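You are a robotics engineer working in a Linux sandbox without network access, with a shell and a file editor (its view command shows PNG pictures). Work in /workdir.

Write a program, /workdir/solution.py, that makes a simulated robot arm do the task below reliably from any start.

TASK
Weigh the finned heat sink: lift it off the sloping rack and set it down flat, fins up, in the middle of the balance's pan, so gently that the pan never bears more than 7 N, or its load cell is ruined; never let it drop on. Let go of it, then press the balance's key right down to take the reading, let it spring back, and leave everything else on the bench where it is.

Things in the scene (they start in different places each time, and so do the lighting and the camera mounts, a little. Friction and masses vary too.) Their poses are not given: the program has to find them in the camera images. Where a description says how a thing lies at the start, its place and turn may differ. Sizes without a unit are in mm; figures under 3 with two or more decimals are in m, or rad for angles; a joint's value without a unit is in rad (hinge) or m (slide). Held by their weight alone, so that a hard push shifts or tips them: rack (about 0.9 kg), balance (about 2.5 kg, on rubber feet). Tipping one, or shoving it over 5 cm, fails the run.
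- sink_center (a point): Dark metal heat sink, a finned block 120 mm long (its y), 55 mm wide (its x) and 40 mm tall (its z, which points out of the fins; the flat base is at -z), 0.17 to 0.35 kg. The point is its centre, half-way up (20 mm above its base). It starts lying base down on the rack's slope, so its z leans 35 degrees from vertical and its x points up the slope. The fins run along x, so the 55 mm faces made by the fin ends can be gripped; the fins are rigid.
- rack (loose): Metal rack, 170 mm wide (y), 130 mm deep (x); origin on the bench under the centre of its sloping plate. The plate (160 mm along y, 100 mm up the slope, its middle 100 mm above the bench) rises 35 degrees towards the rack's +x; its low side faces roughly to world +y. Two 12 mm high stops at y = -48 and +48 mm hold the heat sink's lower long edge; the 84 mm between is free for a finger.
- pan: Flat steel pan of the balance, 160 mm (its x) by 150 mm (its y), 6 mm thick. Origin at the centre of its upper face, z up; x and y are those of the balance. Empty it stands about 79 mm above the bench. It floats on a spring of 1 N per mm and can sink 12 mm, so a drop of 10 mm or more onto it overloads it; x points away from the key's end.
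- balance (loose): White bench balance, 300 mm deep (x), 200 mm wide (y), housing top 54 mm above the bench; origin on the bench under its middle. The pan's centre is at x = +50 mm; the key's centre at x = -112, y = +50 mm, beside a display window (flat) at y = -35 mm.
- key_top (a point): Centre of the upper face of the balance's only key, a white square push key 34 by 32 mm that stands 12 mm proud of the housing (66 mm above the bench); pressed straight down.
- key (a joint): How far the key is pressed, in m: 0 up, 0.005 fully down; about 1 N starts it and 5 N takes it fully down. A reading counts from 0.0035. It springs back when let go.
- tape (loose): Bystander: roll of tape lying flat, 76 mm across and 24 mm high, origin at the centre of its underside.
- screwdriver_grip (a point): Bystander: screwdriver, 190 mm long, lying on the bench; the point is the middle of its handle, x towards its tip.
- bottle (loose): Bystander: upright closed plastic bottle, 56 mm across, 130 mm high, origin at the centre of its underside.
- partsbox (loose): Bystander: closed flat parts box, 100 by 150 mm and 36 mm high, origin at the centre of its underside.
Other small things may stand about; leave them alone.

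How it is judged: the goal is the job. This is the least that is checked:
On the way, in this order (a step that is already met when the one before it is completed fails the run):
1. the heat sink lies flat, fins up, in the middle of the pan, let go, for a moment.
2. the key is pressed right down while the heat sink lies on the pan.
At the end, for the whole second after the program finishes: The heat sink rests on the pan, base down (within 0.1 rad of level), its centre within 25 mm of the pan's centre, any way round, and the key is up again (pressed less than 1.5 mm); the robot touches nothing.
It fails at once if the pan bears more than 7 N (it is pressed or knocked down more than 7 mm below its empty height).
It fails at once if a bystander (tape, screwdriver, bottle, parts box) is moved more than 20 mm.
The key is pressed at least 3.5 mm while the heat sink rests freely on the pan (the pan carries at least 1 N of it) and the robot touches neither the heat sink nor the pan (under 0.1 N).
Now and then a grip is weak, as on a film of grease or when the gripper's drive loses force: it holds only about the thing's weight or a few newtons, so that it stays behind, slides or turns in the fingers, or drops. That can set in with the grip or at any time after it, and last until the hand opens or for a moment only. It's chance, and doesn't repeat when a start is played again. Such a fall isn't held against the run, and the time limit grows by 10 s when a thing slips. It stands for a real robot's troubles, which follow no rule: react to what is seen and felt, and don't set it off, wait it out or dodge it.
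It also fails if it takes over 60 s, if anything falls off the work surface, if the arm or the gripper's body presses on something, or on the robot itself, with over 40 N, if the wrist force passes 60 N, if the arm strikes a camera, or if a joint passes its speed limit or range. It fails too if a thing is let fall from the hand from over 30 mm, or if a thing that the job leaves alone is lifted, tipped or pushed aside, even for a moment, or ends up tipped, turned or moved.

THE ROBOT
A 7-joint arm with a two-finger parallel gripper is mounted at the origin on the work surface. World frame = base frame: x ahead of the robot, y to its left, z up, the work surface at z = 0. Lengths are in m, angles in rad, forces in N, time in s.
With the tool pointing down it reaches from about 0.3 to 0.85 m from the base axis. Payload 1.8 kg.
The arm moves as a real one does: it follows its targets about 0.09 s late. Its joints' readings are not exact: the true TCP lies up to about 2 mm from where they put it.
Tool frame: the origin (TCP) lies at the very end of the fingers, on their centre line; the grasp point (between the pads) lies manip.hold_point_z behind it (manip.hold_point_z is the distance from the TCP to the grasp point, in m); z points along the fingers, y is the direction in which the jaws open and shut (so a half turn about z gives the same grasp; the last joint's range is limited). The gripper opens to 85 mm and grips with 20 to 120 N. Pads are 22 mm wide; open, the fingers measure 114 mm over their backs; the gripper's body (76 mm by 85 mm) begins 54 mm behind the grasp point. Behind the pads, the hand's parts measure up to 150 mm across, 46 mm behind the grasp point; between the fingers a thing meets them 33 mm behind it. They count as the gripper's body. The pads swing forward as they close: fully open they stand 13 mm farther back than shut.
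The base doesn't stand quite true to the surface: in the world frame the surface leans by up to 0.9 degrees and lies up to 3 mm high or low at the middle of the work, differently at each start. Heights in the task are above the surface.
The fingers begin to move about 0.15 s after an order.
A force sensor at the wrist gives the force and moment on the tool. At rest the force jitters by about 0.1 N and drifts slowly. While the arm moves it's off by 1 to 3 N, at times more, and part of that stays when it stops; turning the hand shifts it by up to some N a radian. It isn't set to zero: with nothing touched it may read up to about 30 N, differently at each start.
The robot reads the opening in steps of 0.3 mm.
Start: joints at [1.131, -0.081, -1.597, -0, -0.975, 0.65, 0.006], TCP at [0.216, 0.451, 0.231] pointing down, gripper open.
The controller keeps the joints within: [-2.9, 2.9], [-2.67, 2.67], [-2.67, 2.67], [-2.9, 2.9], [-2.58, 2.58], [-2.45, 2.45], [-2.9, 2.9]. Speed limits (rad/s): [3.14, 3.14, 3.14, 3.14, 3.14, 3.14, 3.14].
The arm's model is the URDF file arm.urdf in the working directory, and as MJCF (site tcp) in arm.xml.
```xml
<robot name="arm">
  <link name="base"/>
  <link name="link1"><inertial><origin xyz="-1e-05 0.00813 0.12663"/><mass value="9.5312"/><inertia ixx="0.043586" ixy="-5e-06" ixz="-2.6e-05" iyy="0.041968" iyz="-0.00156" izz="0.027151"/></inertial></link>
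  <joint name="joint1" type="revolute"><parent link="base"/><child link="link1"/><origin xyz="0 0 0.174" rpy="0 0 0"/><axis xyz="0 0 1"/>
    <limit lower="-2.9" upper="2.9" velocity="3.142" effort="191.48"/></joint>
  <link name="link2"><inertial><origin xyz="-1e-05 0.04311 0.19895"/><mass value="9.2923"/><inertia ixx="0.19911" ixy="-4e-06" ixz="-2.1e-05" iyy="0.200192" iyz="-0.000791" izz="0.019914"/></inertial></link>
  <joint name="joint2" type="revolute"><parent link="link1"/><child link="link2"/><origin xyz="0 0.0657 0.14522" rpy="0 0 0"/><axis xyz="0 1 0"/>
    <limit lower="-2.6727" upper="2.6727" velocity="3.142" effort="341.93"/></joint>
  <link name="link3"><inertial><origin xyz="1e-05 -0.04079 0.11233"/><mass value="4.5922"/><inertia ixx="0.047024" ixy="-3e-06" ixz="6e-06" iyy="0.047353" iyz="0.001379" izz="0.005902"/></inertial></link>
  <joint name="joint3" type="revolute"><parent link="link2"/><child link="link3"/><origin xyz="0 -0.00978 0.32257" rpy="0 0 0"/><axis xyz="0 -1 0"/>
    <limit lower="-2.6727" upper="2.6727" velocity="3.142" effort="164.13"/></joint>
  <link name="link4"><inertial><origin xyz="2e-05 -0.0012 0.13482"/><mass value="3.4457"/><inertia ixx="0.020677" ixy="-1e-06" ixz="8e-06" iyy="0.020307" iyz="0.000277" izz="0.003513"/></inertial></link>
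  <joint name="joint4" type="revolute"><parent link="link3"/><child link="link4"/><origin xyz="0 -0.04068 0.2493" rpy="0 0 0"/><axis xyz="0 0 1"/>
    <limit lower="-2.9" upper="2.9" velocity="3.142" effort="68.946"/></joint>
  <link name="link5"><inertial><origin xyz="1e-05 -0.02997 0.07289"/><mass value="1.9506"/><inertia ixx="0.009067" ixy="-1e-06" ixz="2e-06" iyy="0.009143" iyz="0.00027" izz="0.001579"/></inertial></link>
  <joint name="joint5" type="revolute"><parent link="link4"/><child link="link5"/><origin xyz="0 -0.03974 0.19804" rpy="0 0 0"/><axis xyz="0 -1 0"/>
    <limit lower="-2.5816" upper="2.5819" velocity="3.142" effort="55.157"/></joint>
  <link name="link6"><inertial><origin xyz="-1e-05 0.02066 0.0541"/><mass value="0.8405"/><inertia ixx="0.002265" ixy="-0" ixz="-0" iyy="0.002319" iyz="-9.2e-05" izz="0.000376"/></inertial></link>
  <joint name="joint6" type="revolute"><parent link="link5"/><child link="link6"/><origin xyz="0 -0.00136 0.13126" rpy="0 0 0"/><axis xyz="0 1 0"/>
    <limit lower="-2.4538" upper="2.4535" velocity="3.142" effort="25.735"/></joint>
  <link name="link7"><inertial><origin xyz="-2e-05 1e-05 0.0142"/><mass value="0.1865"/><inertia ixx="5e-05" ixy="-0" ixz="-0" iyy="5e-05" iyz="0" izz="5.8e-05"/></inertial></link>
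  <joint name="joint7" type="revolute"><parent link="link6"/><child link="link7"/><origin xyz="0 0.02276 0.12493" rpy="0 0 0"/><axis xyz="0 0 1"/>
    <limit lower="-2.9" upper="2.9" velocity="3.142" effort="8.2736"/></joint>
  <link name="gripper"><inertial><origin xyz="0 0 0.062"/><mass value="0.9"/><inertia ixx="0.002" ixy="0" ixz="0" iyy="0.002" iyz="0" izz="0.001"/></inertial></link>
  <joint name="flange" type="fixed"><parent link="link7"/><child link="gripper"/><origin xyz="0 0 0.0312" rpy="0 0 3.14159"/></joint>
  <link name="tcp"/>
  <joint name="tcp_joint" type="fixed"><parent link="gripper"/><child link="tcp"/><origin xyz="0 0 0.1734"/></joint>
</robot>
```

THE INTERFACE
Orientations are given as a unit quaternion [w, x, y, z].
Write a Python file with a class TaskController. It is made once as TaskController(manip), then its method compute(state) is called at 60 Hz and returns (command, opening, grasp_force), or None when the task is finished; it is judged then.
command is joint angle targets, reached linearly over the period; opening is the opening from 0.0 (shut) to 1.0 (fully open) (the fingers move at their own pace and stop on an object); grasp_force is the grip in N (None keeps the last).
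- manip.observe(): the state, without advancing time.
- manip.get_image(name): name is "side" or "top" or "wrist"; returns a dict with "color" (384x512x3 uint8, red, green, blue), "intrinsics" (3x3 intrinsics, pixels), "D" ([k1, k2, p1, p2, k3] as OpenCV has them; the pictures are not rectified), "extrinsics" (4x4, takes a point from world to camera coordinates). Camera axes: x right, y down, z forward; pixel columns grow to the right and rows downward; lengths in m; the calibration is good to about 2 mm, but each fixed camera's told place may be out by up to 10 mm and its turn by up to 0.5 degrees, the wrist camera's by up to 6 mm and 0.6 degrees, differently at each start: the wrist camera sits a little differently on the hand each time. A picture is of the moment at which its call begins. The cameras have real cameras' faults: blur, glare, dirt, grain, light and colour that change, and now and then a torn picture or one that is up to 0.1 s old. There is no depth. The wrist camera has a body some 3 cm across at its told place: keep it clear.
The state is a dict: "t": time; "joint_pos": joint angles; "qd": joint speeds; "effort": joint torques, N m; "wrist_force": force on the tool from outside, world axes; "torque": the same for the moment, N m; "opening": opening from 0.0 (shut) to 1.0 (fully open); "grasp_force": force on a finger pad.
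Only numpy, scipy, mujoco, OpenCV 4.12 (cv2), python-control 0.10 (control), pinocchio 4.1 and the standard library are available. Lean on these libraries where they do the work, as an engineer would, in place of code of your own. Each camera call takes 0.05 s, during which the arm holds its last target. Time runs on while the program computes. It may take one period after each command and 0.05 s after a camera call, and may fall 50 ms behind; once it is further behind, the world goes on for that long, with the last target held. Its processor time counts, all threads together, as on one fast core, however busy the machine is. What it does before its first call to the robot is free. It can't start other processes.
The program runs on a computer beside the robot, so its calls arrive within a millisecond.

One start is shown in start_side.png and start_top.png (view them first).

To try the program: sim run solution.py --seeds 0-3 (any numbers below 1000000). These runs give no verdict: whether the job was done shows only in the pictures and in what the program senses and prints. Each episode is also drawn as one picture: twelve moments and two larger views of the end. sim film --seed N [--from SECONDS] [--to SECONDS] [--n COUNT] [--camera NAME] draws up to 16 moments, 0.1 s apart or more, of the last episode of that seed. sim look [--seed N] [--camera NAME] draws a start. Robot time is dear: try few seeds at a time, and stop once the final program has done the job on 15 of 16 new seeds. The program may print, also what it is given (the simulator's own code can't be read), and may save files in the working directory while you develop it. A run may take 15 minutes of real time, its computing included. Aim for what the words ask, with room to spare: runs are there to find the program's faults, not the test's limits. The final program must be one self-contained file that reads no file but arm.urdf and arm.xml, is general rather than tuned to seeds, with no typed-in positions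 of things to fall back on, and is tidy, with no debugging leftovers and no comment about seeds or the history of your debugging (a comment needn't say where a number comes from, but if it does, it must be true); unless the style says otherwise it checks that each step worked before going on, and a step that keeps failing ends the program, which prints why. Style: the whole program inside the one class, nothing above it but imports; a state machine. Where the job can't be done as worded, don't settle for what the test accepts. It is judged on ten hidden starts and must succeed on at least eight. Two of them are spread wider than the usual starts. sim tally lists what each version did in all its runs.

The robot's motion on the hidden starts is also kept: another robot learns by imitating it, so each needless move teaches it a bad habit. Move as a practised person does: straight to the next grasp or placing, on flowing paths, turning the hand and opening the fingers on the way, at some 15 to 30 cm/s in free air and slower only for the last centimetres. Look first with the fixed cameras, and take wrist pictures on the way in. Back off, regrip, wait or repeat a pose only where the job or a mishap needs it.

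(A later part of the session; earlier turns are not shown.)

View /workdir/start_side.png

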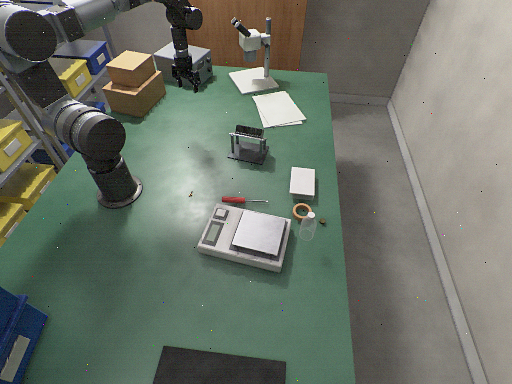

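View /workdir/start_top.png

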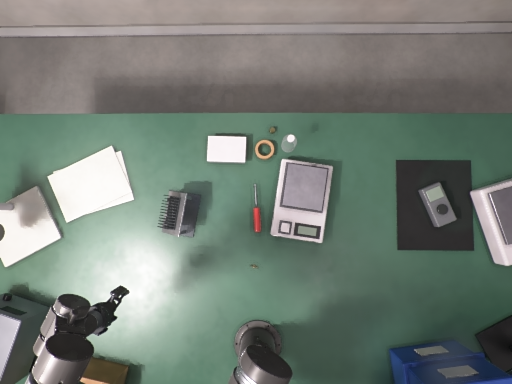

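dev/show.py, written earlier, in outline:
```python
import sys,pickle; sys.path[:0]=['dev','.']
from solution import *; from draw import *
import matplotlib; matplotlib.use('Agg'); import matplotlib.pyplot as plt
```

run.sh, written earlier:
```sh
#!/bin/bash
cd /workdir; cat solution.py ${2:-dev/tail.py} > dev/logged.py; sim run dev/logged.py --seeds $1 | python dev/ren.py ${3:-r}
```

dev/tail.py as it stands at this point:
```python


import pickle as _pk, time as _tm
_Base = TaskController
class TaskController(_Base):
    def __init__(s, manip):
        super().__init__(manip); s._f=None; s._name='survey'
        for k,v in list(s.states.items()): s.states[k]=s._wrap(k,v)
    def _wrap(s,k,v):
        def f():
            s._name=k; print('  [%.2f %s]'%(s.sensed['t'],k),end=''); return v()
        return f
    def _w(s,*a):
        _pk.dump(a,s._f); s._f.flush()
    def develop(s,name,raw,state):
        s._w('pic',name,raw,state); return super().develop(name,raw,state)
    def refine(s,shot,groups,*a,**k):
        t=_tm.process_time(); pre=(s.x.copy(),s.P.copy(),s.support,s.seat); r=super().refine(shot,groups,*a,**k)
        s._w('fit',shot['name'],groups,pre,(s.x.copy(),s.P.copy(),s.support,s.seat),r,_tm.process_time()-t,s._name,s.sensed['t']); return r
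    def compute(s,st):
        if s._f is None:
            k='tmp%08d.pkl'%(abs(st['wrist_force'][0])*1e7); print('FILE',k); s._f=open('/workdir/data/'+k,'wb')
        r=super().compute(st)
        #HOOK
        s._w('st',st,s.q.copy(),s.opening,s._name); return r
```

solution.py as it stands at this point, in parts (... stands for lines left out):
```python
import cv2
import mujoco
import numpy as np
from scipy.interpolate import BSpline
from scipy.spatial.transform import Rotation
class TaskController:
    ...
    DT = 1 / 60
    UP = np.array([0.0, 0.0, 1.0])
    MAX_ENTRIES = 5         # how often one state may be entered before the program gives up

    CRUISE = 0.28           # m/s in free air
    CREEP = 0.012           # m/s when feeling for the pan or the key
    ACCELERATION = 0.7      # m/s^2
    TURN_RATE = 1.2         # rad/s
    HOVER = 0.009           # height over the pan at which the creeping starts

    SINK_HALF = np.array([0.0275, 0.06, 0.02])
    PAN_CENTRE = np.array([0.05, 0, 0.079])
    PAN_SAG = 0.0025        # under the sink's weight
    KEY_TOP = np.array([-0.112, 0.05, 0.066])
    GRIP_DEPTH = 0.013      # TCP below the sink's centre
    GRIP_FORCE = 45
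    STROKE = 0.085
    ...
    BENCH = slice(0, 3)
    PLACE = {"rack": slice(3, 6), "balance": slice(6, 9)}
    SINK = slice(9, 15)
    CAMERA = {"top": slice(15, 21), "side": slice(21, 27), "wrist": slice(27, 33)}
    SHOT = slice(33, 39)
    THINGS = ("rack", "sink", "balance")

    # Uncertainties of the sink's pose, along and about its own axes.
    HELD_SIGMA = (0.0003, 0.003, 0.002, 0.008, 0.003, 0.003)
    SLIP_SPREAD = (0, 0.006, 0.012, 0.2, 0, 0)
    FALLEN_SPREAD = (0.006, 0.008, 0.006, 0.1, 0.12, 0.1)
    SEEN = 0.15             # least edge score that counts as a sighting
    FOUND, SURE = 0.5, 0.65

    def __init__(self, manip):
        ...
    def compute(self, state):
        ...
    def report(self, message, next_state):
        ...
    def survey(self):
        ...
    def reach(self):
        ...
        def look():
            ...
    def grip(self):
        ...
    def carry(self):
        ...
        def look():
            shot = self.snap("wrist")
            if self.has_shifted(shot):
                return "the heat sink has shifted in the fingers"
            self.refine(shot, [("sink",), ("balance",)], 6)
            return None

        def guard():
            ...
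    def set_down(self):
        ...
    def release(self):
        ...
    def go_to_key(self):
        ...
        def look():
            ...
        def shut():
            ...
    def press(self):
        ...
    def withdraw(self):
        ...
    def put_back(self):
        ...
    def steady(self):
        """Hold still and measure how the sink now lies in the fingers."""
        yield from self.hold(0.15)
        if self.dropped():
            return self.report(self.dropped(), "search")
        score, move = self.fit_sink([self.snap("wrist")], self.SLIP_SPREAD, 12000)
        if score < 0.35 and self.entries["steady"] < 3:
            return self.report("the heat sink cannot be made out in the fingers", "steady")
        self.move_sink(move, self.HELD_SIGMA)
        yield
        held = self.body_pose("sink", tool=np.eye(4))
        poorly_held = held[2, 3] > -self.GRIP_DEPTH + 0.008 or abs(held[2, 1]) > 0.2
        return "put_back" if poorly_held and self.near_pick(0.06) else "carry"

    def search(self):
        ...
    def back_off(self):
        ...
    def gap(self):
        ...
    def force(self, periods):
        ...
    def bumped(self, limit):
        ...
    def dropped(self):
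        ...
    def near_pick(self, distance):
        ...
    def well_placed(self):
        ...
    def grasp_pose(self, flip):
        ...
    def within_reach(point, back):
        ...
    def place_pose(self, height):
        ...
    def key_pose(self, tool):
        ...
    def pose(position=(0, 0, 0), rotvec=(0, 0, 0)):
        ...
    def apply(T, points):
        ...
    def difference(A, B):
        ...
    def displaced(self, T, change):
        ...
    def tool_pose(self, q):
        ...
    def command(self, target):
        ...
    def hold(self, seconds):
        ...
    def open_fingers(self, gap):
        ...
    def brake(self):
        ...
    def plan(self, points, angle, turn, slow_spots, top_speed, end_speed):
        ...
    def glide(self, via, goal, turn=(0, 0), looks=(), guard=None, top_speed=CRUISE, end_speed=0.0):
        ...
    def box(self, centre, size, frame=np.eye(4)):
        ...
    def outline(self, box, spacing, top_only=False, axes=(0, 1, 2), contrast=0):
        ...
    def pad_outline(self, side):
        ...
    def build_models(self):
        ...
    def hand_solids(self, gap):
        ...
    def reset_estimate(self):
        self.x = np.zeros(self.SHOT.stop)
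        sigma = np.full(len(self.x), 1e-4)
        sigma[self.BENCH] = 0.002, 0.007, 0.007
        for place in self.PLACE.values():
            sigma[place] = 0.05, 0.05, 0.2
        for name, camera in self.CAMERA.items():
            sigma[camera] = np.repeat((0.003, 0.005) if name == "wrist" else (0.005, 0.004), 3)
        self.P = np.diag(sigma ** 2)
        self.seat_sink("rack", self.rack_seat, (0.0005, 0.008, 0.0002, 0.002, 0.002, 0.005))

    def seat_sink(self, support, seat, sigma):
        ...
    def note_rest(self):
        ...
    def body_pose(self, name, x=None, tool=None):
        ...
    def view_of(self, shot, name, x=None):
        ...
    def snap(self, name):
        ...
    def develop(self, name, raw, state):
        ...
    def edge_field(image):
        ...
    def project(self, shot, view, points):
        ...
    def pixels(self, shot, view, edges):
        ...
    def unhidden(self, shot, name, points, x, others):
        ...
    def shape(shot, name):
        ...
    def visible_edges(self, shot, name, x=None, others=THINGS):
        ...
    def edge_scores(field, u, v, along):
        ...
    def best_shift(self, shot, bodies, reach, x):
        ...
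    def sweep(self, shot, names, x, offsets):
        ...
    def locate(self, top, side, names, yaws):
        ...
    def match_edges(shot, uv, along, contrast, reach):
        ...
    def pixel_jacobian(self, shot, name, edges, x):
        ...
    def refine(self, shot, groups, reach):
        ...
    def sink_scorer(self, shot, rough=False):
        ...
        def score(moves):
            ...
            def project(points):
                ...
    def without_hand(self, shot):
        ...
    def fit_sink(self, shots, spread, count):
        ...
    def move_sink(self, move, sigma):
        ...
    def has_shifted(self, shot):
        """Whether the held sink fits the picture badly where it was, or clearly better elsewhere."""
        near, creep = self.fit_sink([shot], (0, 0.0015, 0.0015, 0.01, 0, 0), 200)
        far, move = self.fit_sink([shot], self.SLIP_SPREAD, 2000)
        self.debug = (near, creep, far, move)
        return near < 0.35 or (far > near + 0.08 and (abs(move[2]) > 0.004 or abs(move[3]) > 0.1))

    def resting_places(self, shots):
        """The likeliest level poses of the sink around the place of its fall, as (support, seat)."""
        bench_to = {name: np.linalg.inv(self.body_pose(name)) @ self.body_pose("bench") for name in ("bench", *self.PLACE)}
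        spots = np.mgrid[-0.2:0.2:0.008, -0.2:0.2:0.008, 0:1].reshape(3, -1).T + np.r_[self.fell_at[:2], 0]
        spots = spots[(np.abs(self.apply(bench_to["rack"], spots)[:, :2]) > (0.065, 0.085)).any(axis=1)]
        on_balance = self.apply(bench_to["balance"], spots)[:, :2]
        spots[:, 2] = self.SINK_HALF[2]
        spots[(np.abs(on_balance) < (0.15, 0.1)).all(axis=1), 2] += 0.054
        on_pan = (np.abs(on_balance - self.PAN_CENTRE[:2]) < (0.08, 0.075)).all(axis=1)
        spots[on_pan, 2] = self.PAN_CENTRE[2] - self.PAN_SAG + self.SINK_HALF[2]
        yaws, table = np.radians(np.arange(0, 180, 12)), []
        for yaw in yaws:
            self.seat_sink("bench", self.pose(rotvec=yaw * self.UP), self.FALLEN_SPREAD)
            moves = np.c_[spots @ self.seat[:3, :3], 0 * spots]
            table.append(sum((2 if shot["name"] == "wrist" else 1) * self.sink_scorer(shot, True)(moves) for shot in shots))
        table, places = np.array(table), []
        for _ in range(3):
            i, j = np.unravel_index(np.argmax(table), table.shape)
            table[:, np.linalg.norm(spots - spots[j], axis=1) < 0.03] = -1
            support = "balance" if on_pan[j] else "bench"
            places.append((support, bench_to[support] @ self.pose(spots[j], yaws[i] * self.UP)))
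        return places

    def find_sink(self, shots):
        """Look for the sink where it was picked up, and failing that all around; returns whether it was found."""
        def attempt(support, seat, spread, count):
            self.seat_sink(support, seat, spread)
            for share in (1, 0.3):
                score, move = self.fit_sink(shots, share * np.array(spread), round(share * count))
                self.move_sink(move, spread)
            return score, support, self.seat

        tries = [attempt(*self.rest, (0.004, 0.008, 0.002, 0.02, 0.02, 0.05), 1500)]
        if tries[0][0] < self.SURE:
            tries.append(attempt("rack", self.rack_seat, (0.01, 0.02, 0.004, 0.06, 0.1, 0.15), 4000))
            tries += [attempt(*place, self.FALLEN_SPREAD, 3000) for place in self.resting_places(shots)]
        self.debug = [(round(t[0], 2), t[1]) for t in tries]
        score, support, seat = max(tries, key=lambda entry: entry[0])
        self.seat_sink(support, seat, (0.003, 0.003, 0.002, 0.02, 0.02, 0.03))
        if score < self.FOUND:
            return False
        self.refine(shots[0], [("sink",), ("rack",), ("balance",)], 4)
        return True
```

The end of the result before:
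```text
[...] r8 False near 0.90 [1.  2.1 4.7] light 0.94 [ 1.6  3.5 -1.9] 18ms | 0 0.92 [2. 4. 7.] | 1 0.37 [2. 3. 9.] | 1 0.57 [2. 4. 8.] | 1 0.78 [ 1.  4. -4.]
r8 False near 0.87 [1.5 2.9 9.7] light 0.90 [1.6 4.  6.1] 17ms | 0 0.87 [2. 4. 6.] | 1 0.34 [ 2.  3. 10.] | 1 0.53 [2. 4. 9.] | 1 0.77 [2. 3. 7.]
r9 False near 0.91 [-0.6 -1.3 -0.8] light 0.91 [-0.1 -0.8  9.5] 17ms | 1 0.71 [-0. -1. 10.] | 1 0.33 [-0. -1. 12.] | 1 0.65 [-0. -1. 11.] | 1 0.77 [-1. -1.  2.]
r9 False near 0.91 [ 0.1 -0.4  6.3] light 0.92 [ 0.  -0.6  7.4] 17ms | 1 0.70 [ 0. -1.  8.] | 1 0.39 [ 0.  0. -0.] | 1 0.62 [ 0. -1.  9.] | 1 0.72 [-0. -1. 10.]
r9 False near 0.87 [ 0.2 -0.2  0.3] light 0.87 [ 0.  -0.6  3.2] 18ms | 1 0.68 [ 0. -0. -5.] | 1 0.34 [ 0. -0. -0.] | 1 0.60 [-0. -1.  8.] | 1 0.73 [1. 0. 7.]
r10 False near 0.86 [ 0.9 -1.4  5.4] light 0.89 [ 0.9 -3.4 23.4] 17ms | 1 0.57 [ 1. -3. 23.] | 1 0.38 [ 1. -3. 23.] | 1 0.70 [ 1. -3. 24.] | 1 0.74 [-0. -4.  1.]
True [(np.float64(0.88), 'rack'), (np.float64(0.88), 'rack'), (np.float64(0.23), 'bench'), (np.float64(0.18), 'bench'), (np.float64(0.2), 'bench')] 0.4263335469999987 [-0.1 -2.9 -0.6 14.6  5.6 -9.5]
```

```bash
cd /workdir; python - <<'E'
s=open('solution.py').read()
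def rep(a,b):
    global s
    assert s.count(a)==1,(s.count(a),a); s=s.replace(a,b)
rep('''        self.seat_sink(support, seat, (0.003, 0.003, 0.002, 0.02, 0.02, 0.03))
        if score < self.FOUND:
            return False
        self.refine(shots[0], [("sink",), ("rack",), ("balance",)], 4)
        return True
''','''        if score < self.FOUND:
            self.seat_sink(*self.rest, self.FALLEN_SPREAD)
            return False
        self.settle_sink(support, seat)
        self.refine(shots[0], [("sink",), ("rack",), ("balance",)], 4)
        return True

    def settle_sink(self, support, seat):
        """Adopt a pose found by search, drawn to the rack's stops or to a level surface if it is nearly there."""
        if support == "rack":
            offset = np.linalg.inv(self.rack_seat) @ seat
            if abs(offset[0, 3]) < 0.005 and offset[1, 1] > 0.997 and offset[2, 2] > 0.99:
                return self.seat_sink(support, self.rack_seat @ self.pose((0, offset[1, 3], 0)), self.SEATED_SIGMA)
        elif seat[2, 2] > 0.993:
            for surface in (0, self.HOUSING_TOP, self.PAN_CENTRE[2] - self.PAN_SAG):
                centre = np.r_[seat[:2, 3], surface + self.SINK_HALF[2]]
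                if abs(centre[2] - seat[2, 3]) < 0.004:
                    level = self.pose(centre, np.arctan2(seat[1, 0], seat[0, 0]) * self.UP)
                    return self.seat_sink(support, level, (0.003, 0.003, 0.002, 0.01, 0.01, 0.03))
        return self.seat_sink(support, seat, (0.003, 0.003, 0.003, 0.05, 0.05, 0.03))
''')
rep('''self.seat_sink("rack", self.rack_seat, (0.0005, 0.008, 0.0002, 0.002, 0.002, 0.005))''','''self.seat_sink("rack", self.rack_seat, self.SEATED_SIGMA)''')
rep("    HELD_SIGMA =","    SEATED_SIGMA = (0.0005, 0.008, 0.0002, 0.002, 0.002, 0.005)\n    HELD_SIGMA =")
rep("2] += 0.054","2] += self.HOUSING_TOP")
rep("    KEY_TOP =","    HOUSING_TOP = 0.054\n    KEY_TOP =")
rep("HOVER = 0.009 ","HOVER = 0.010 ")
rep("(0.01, 0.02, 0.004, 0.06, 0.1, 0.15), 4000","(0.01, 0.02, 0.003, 0.04, 0.06, 0.15), 4000")
rep("near < 0.35 or (far > near + 0.08 and","near < 0.5 or (far > near + 0.07 and")
rep("if score < 0.35 and self","if score < 0.5 and self")
rep('''            self.refine(shot, [("sink",), ("balance",)], 6)
            return None''','''            self.move_sink(np.zeros(6), self.HELD_SIGMA)
            self.refine(shot, [("sink",), ("balance",)], 6)
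            return None''')
open('solution.py','w').write(s)
t=open('dev/tail.py').read()
t=t.replace("""    def compute(s,st):""","""    def has_shifted(s,shot):
        r=super().has_shifted(shot); a,m,b,n=s.debug; s._w('shift',r,s.debug)
        if r: print('   shifted',round(a,2),round(b,2),(n*1e3).round())
        return r
    def find_sink(s,shots):
        s._w('pre_find',s.x.copy(),s.P.copy(),s.rest,s.fell_at,s.support,s.seat)
        r=super().find_sink(shots); print('   find',r,[(float(a),b) for a,b in s.debug],(s.body_pose('sink')[:3,3]*1e3).round(),'tilt %.2f'%np.arccos(s.body_pose('sink')[2,2]))
        s._w('found',s.x.copy(),s.P.copy(),s.support,s.seat); return r
    def compute(s,st):""")
open('dev/tail.py','w').write(t)
open('dev/tail_drop.py','w').write(t.replace("#HOOK","""if r and s._name=='carry' and s.entries['carry']==1:
            p=s.tool_pose(st['joint_pos'])[:3,3]
            if not hasattr(s,'_t0') and np.linalg.norm((p-s.picked_at[:3,3])[:2])>0.11: s._t0=st['t']
            if hasattr(s,'_t0') and st['t']<s._t0+0.06: r=(r[0],0.70,r[2])"""))
E
dev/run.sh 11-14 dev/tail_drop.py d
```

```text
seed 11: stopped at 13.56 s: the program stopped with an error, or used up its computing time (13.56 s, 0.36 s of it while the program computed)
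  peaks (forces smoothed over 0.04 s; joint_speed as a share of its limit): {'wrist_N': 4.13, 'joint_speed': 0.2}
  printed:
    Traceback (most recent call last):
      File "/workdir/dev/logged.py", line 980, in compute
        r=super().compute(st)
      File "/workdir/dev/logged.py", line 88, in compute
        next(self.running)
        ~~~~^^^^^^^^^^^^^^
      File "/workdir/dev/logged.py", line 253, in go_to_key
        looks = [(0.02, 0.1, look)] * (rise > 0.03) + [(rise, self.CRUISE, shut)]
                ~~~~~~~~~~~~~~~~~~~~^~~~~~~~~~~~~~~
    TypeError: can't multiply sequence by non-int of type 'numpy.bool'
      [0.02 reach]  [5.06 grip]  [5.59 carry]6.0 s: the grip is weak -> put_back
      [6.03 put_back]  [6.97 search]   find True [(0.68, 'rack')] [ 514. -267.  114.] tilt 0.61
      [7.46 reach]  [7.78 grip]  [8.31 carry]  [11.89 set_down]  [13.26 release]  [13.56 go_to_key]
seed 12: stopped at 16.98 s: the program stopped with an error, or used up its computing time (16.98 s, 0.48 s of it while the program computed)
  peaks (forces smoothed over 0.04 s; joint_speed as a share of its limit): {'wrist_N': 29.17, 'joint_speed': 0.35}
  printed:
    Traceback (most recent call last):
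      File "/workdir/dev/logged.py", line 980, in compute
        r=super().compute(st)
      File "/workdir/dev/logged.py", line 88, in compute
        next(self.running)
        ~~~~^^^^^^^^^^^^^^
      File "/workdir/dev/logged.py", line 253, in go_to_key
        looks = [(0.02, 0.1, look)] * (rise > 0.03) + [(rise, self.CRUISE, shut)]
                ~~~~~~~~~~~~~~~~~~~~^~~~~~~~~~~~~~~
    TypeError: can't multiply sequence by non-int of type 'numpy.bool'
      [0.02 reach]  [4.00 grip]  [4.53 carry]6.2 s: the heat sink has slipped out -> search
      [6.25 search]   find True [(0.03, 'rack'), (0.08, 'rack'), (0.74, 'bench'), (0.33, 'bench'), (0.3, 'bench')] [593.  88.  21.] tilt 0.00
      [7.10 reach]  [9.45 grip]  [9.98 carry]10.4 s: the grip is weak -> put_back
      [10.42 put_back]  [10.68 search]   find True [(0.66, 'bench')] [592.  96.  21.] tilt 0.01
      [11.25 reach]  [12.02 grip]  [12.55 carry]  [15.85 set_down]  [16.68 release]  [16.98 go_to_key]
seed 13: stopped at 9.13 s: the program stopped with an error, or used up its computing time (9.13 s, 0.3 s of it while the program computed)
  peaks (forces smoothed over 0.04 s; joint_speed as a share of its limit): {'wrist_N': 3.29, 'joint_speed': 0.32}
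  printed:
    Traceback (most recent call last):
      File "/workdir/dev/logged.py", line 980, in compute
        r=super().compute(st)
      File "/workdir/dev/logged.py", line 88, in compute
        next(self.running)
        ~~~~^^^^^^^^^^^^^^
      File "/workdir/dev/logged.py", line 253, in go_to_key
        looks = [(0.02, 0.1, look)] * (rise > 0.03) + [(rise, self.CRUISE, shut)]
                ~~~~~~~~~~~~~~~~~~~~^~~~~~~~~~~~~~~
    TypeError: can't multiply sequence by non-int of type 'numpy.bool'
      [0.02 reach]  [3.73 grip]  [4.27 carry]   shifted 0.41 0.54 [   0.   -5.  -12. -174.    0.    0.]
    7.7 s: the heat sink has shifted in the fingers -> steady
      [7.65 steady]  [7.87 carry]  [8.72 set_down]  [8.85 release]  [9.13 go_to_key]
seed 14: ran (29.07 s, 0.51 s of it while the program computed)
  peaks (forces smoothed over 0.04 s; joint_speed as a share of its limit): {'wrist_N': 8.31, 'joint_speed': 0.38}
  printed:
      [0.02 reach]  [3.50 grip]  [4.03 carry]5.8 s: the heat sink has slipped out -> search
      [5.75 search]   find True [(0.06, 'rack'), (0.13, 'rack'), (0.97, 'bench'), (0.85, 'bench'), (0.66, 'bench')] [624. -82.  22.] tilt 0.01
      [6.60 reach]  [9.72 grip]10.5 s: the fingers stopped 39 mm apart -> back_off
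      [10.46 back_off]  [12.59 search]   find True [(0.65, 'bench')] [621. -86.  19.] tilt 0.00
      [12.69 reach]  [14.56 grip]15.3 s: the fingers stopped 39 mm apart -> back_off
      [15.29 back_off]  [17.48 search]   find True [(0.68, 'bench')] [618. -90.  19.] tilt 0.00
      [17.57 reach]  [19.59 grip]20.3 s: the fingers stopped 39 mm apart -> back_off
      [20.32 back_off]  [22.51 search]   find True [(0.69, 'bench')] [616. -94.  19.] tilt 0.00
      [22.61 reach]  [24.61 grip]25.3 s: the fingers stopped 39 mm apart -> back_off
      [25.34 back_off]  [27.52 search]   find True [(0.7, 'bench')] [613. -98.  19.] tilt 0.00
    27.6 s: the step 'reach' keeps failing -> failed
seed 11 drawn, picture: /workdir/pics/film_36_11.png
seed 12 drawn, picture: /workdir/pics/film_36_12.png
seed 13 drawn, picture: /workdir/pics/film_36_13.png
seed 14 drawn, picture: /workdir/pics/film_36_14.png
4 run
```

```bash
cd /workdir; wc -l solution.py; cat > dev/pp.py <<'E'
import sys; sys.path[:0]=['dev','.']
from show import *
ims=[]
for n in sys.argv[1:]:
    L=load(n); c=TaskController(None); last={}; k=0; st=None
    for e in L:
        if e[0]=='st': st=e
        if e[0]=='pic':
            last[e[1]]=c.develop(*e[1:])
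            if st and st[4] in('carry','steady') and '-c' and k==0: ims.append(e[2]['color'])
        if e[0]=='found' and k<2:
            k+=1; c.x,c.P,c.support,c.seat=e[1:]
            ims+=[draw(c,last['wrist'],['sink'],1),draw(c,last['side'],['sink'],4,(128,96))]
mont(ims,4)
E
python dev/show.py d11 d12 d13 >/dev/null; python dev/pp.py d11 d12 d13 d14
```

View /workdir/pics/a.png

View /workdir/pics/b.png

```text
949 solution.py
Traceback (most recent call last):
  File "/workdir/dev/show.py", line 20, in <module>
    print(n,e[7],'%.1f'%e[8],{k:round(float(v),2) for k,v in e[5].items()},'%.0fms'%(e[6]*1e3),'dsink',c.difference(c.body_pose('sink',tool=s['tool']),a)*1e3,'dbal',(c.body_pose('balance')-b0)[:3,3]*1e3,'off',c.x[c.SINK]*1e3)
                                                             ^^^^^^^^^^
AttributeError: 'bool' object has no attribute 'items'
```

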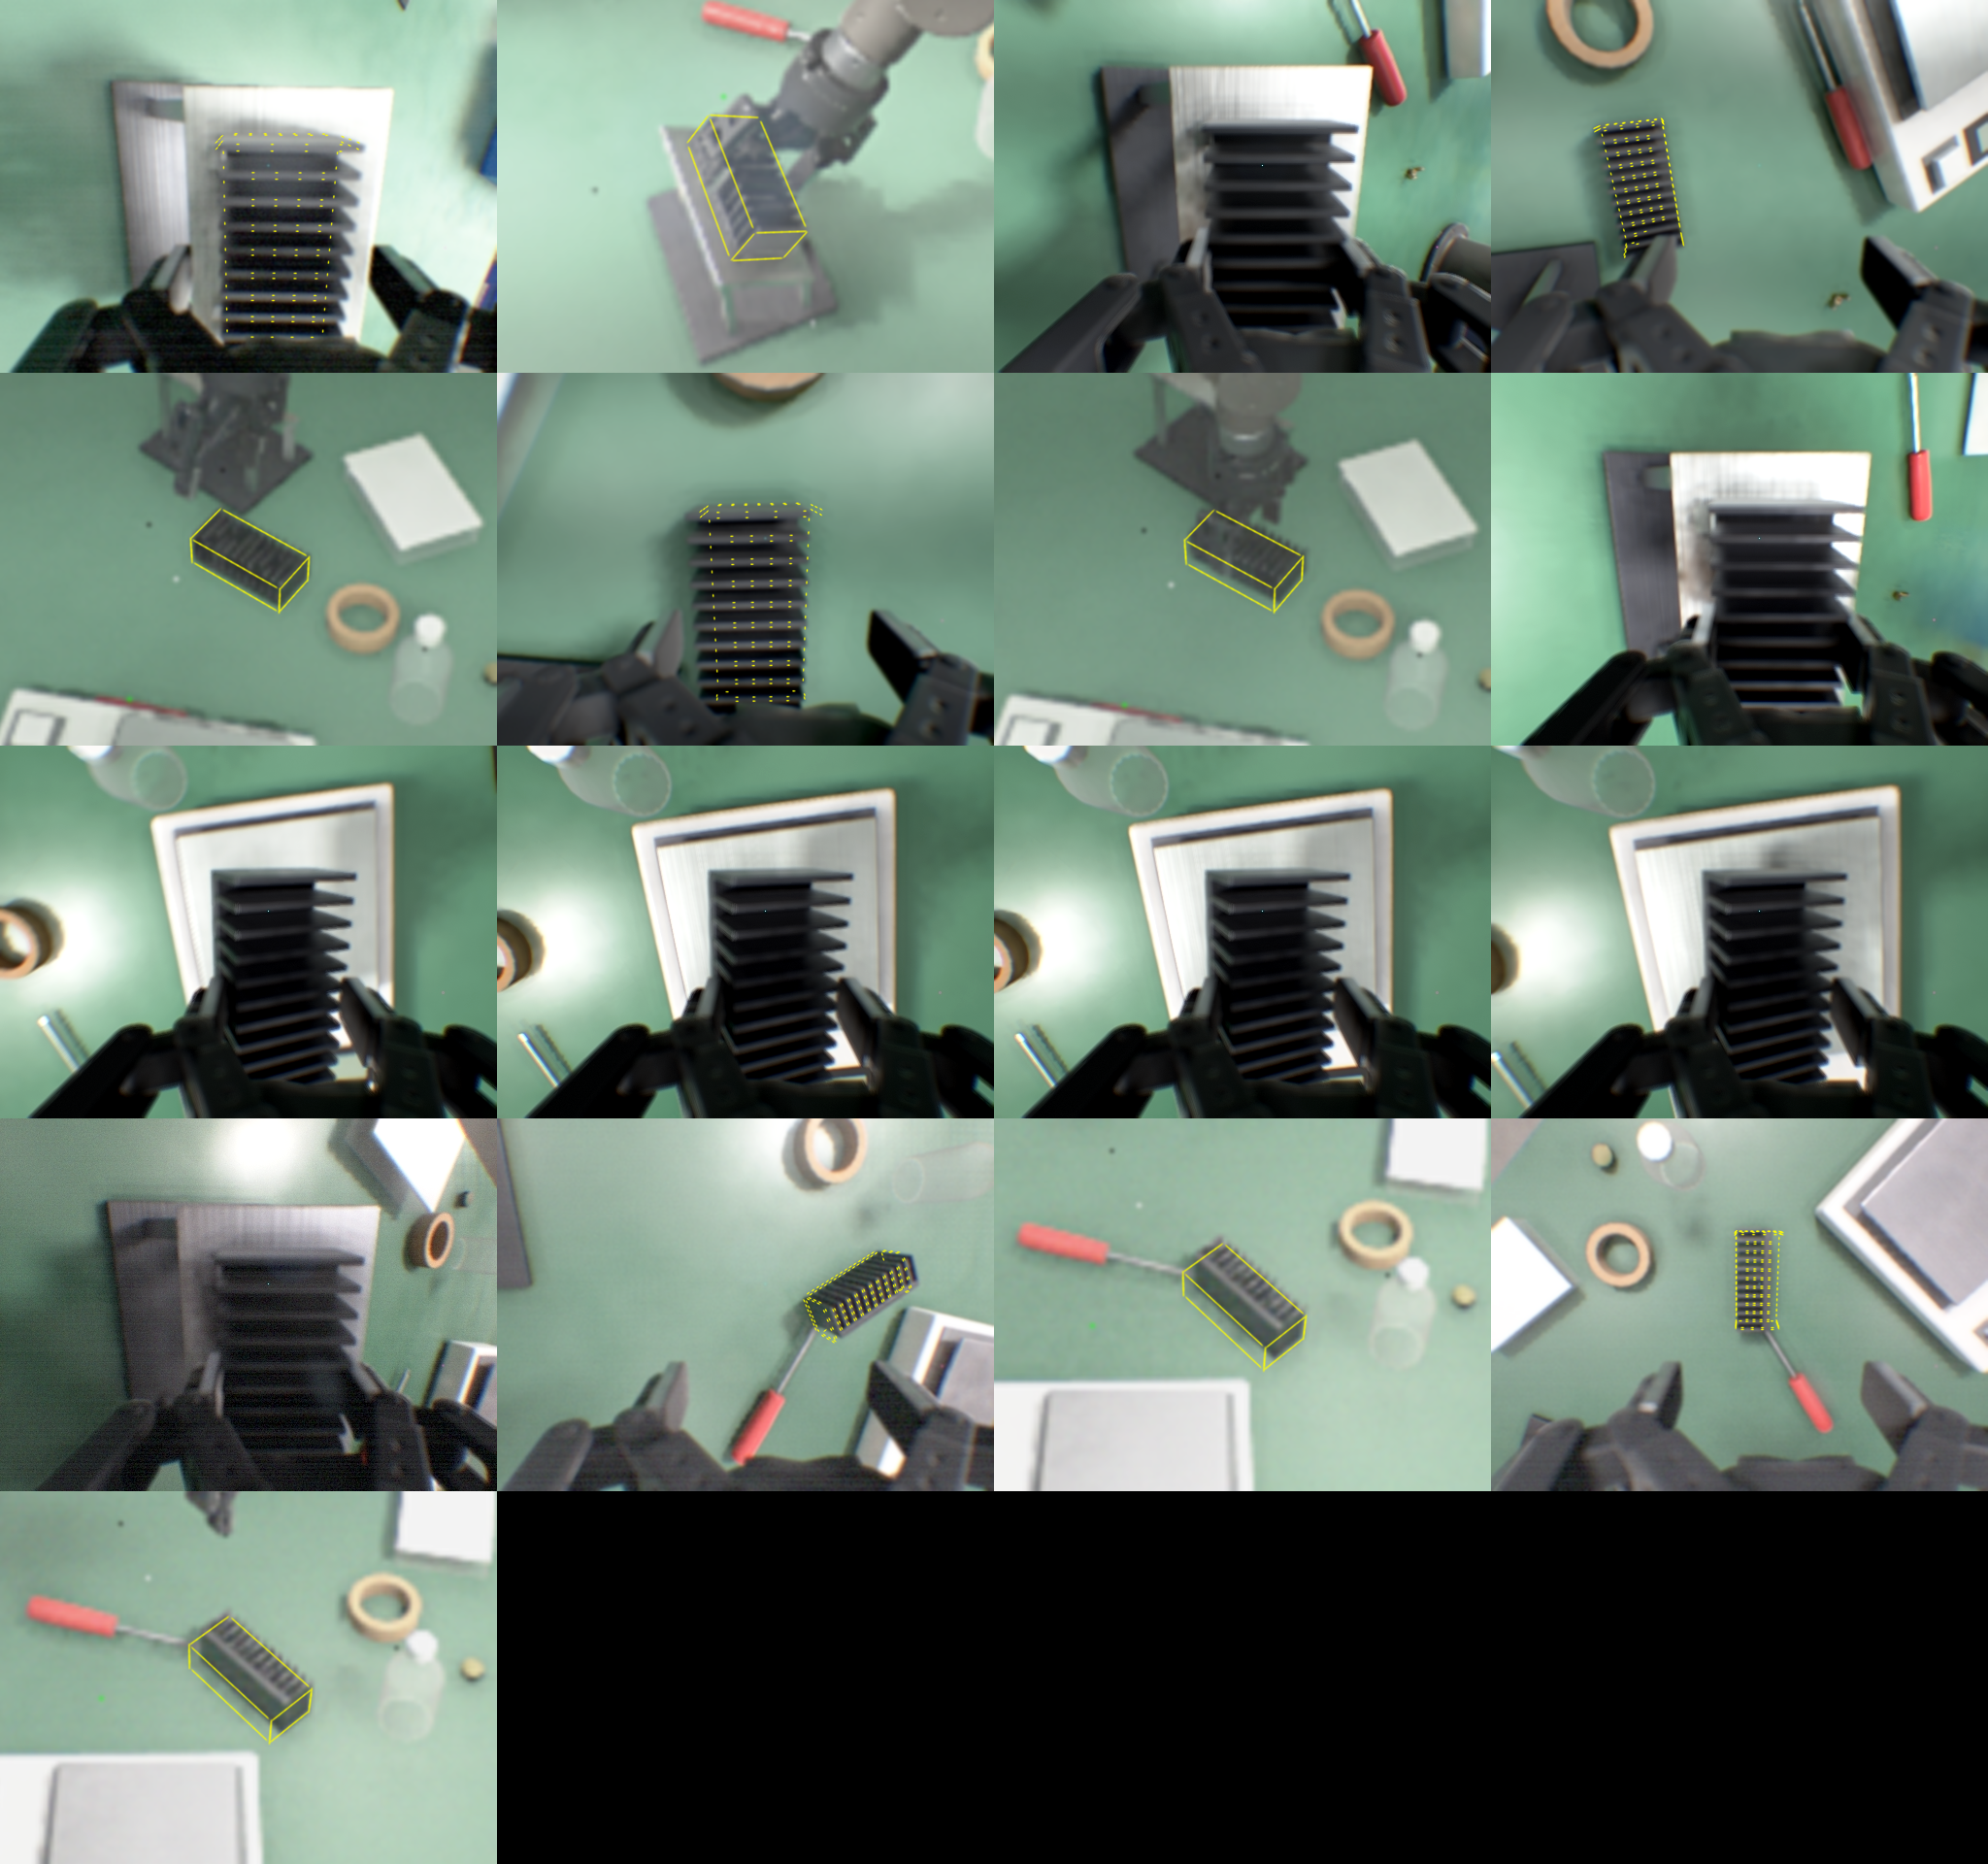

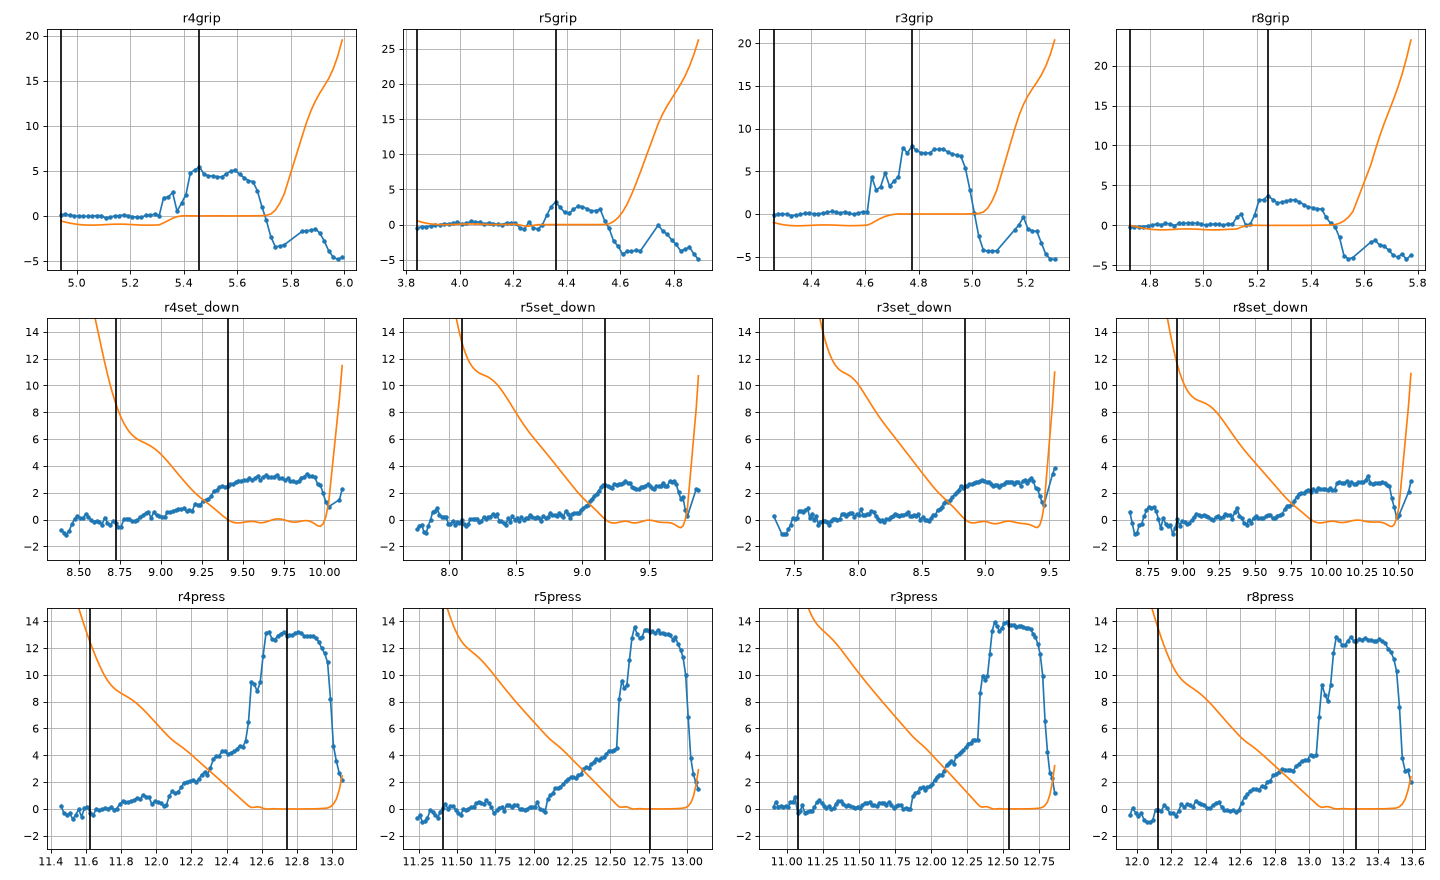

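```bash
cd /workdir; sed -i "s/{k:round(float(v),2) for k,v in e\[5\].items()}/e[5]/" dev/show.py; python dev/show.py d11 d12 d13 | grep d12; sim film --seed 12 --from 8 --to 13 --n 12 --camera side
```

View /workdir/pics/b.png

View /workdir/pics/film_36_12.png

```text
d12 reach 2.8 True 25ms dsink [  8.   -2.2   0.   -1.7  -4.6 -12. ] dbal [ 6.7 -1.6  0.4] off [-0.  -5.8  0.   0.2  0.  -1.7]
d12 reach 3.2 True 25ms dsink [ 0.2  0.1  0.2  0.8  0.4 -3. ] dbal [ 0.2  0.1 -0.1] off [-0.1 -6.1  0.  -0.   0.1 -1.8]
d12 carry 4.9 True 8ms dsink [ 0.1 -0.6 -0.6 -1.5 -1.9  1.6] dbal [-0.   0.1 -0. ] off [-0.   0.5 -0.7  2.9  0.  -0. ]
d12 search 7.1 True 20ms dsink [-0.8 -0.8  0.7 -4.   1.6  3.9] dbal [-0.3 -1.5  1.3] off [-1.2  0.1  0.3 -0.1  1.3  4. ]
d12 reach 8.3 True 12ms dsink [ 0.2 -0.2  0.6 -1.4 -5.1  1.3] dbal [0.  0.1 0.2] off [-1.2 -0.1  0.7 -4.4 -0.1  5.3]
d12 reach 8.7 True 12ms dsink [ 0.2 -0.   0.1  0.8 -0.7  0.6] dbal [ 0.1 -0.  -0. ] off [-1.1 -0.3  0.8 -4.2 -0.8  5.9]
d12 search 11.2 True 13ms dsink [-0.  -0.1  0.5 -0.5 -1.  -9.5] dbal [0.1 0.1 0.1] off [-0.1 -0.   0.4 -1.   0.  -9.5]
d12 carry 12.9 True 12ms dsink [ 0.1 -0.  -0.  -1.5 -2.4  0.1] dbal [-0.1  0.1 -0. ] off [ 0.  -0.1 -0.  -2.9  0.   0.1]
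d12 carry 14.9 True 16ms dsink [ 0.4 -0.3  0.8 -1.4 -2.3 -0. ] dbal [-1.9 -1.6 -1. ] off [-0.  -0.5  0.8 -2.7 -0.  -0. ]
d12 carry 15.4 True 16ms dsink [-0.1 -0.  -0.3 -1.6 -2.5 -0. ] dbal [ 0.1 -1.2 -0.2] off [-0.   0.1 -0.3 -3.  -0.  -0. ]
picture: /workdir/pics/part_0_12.png
```

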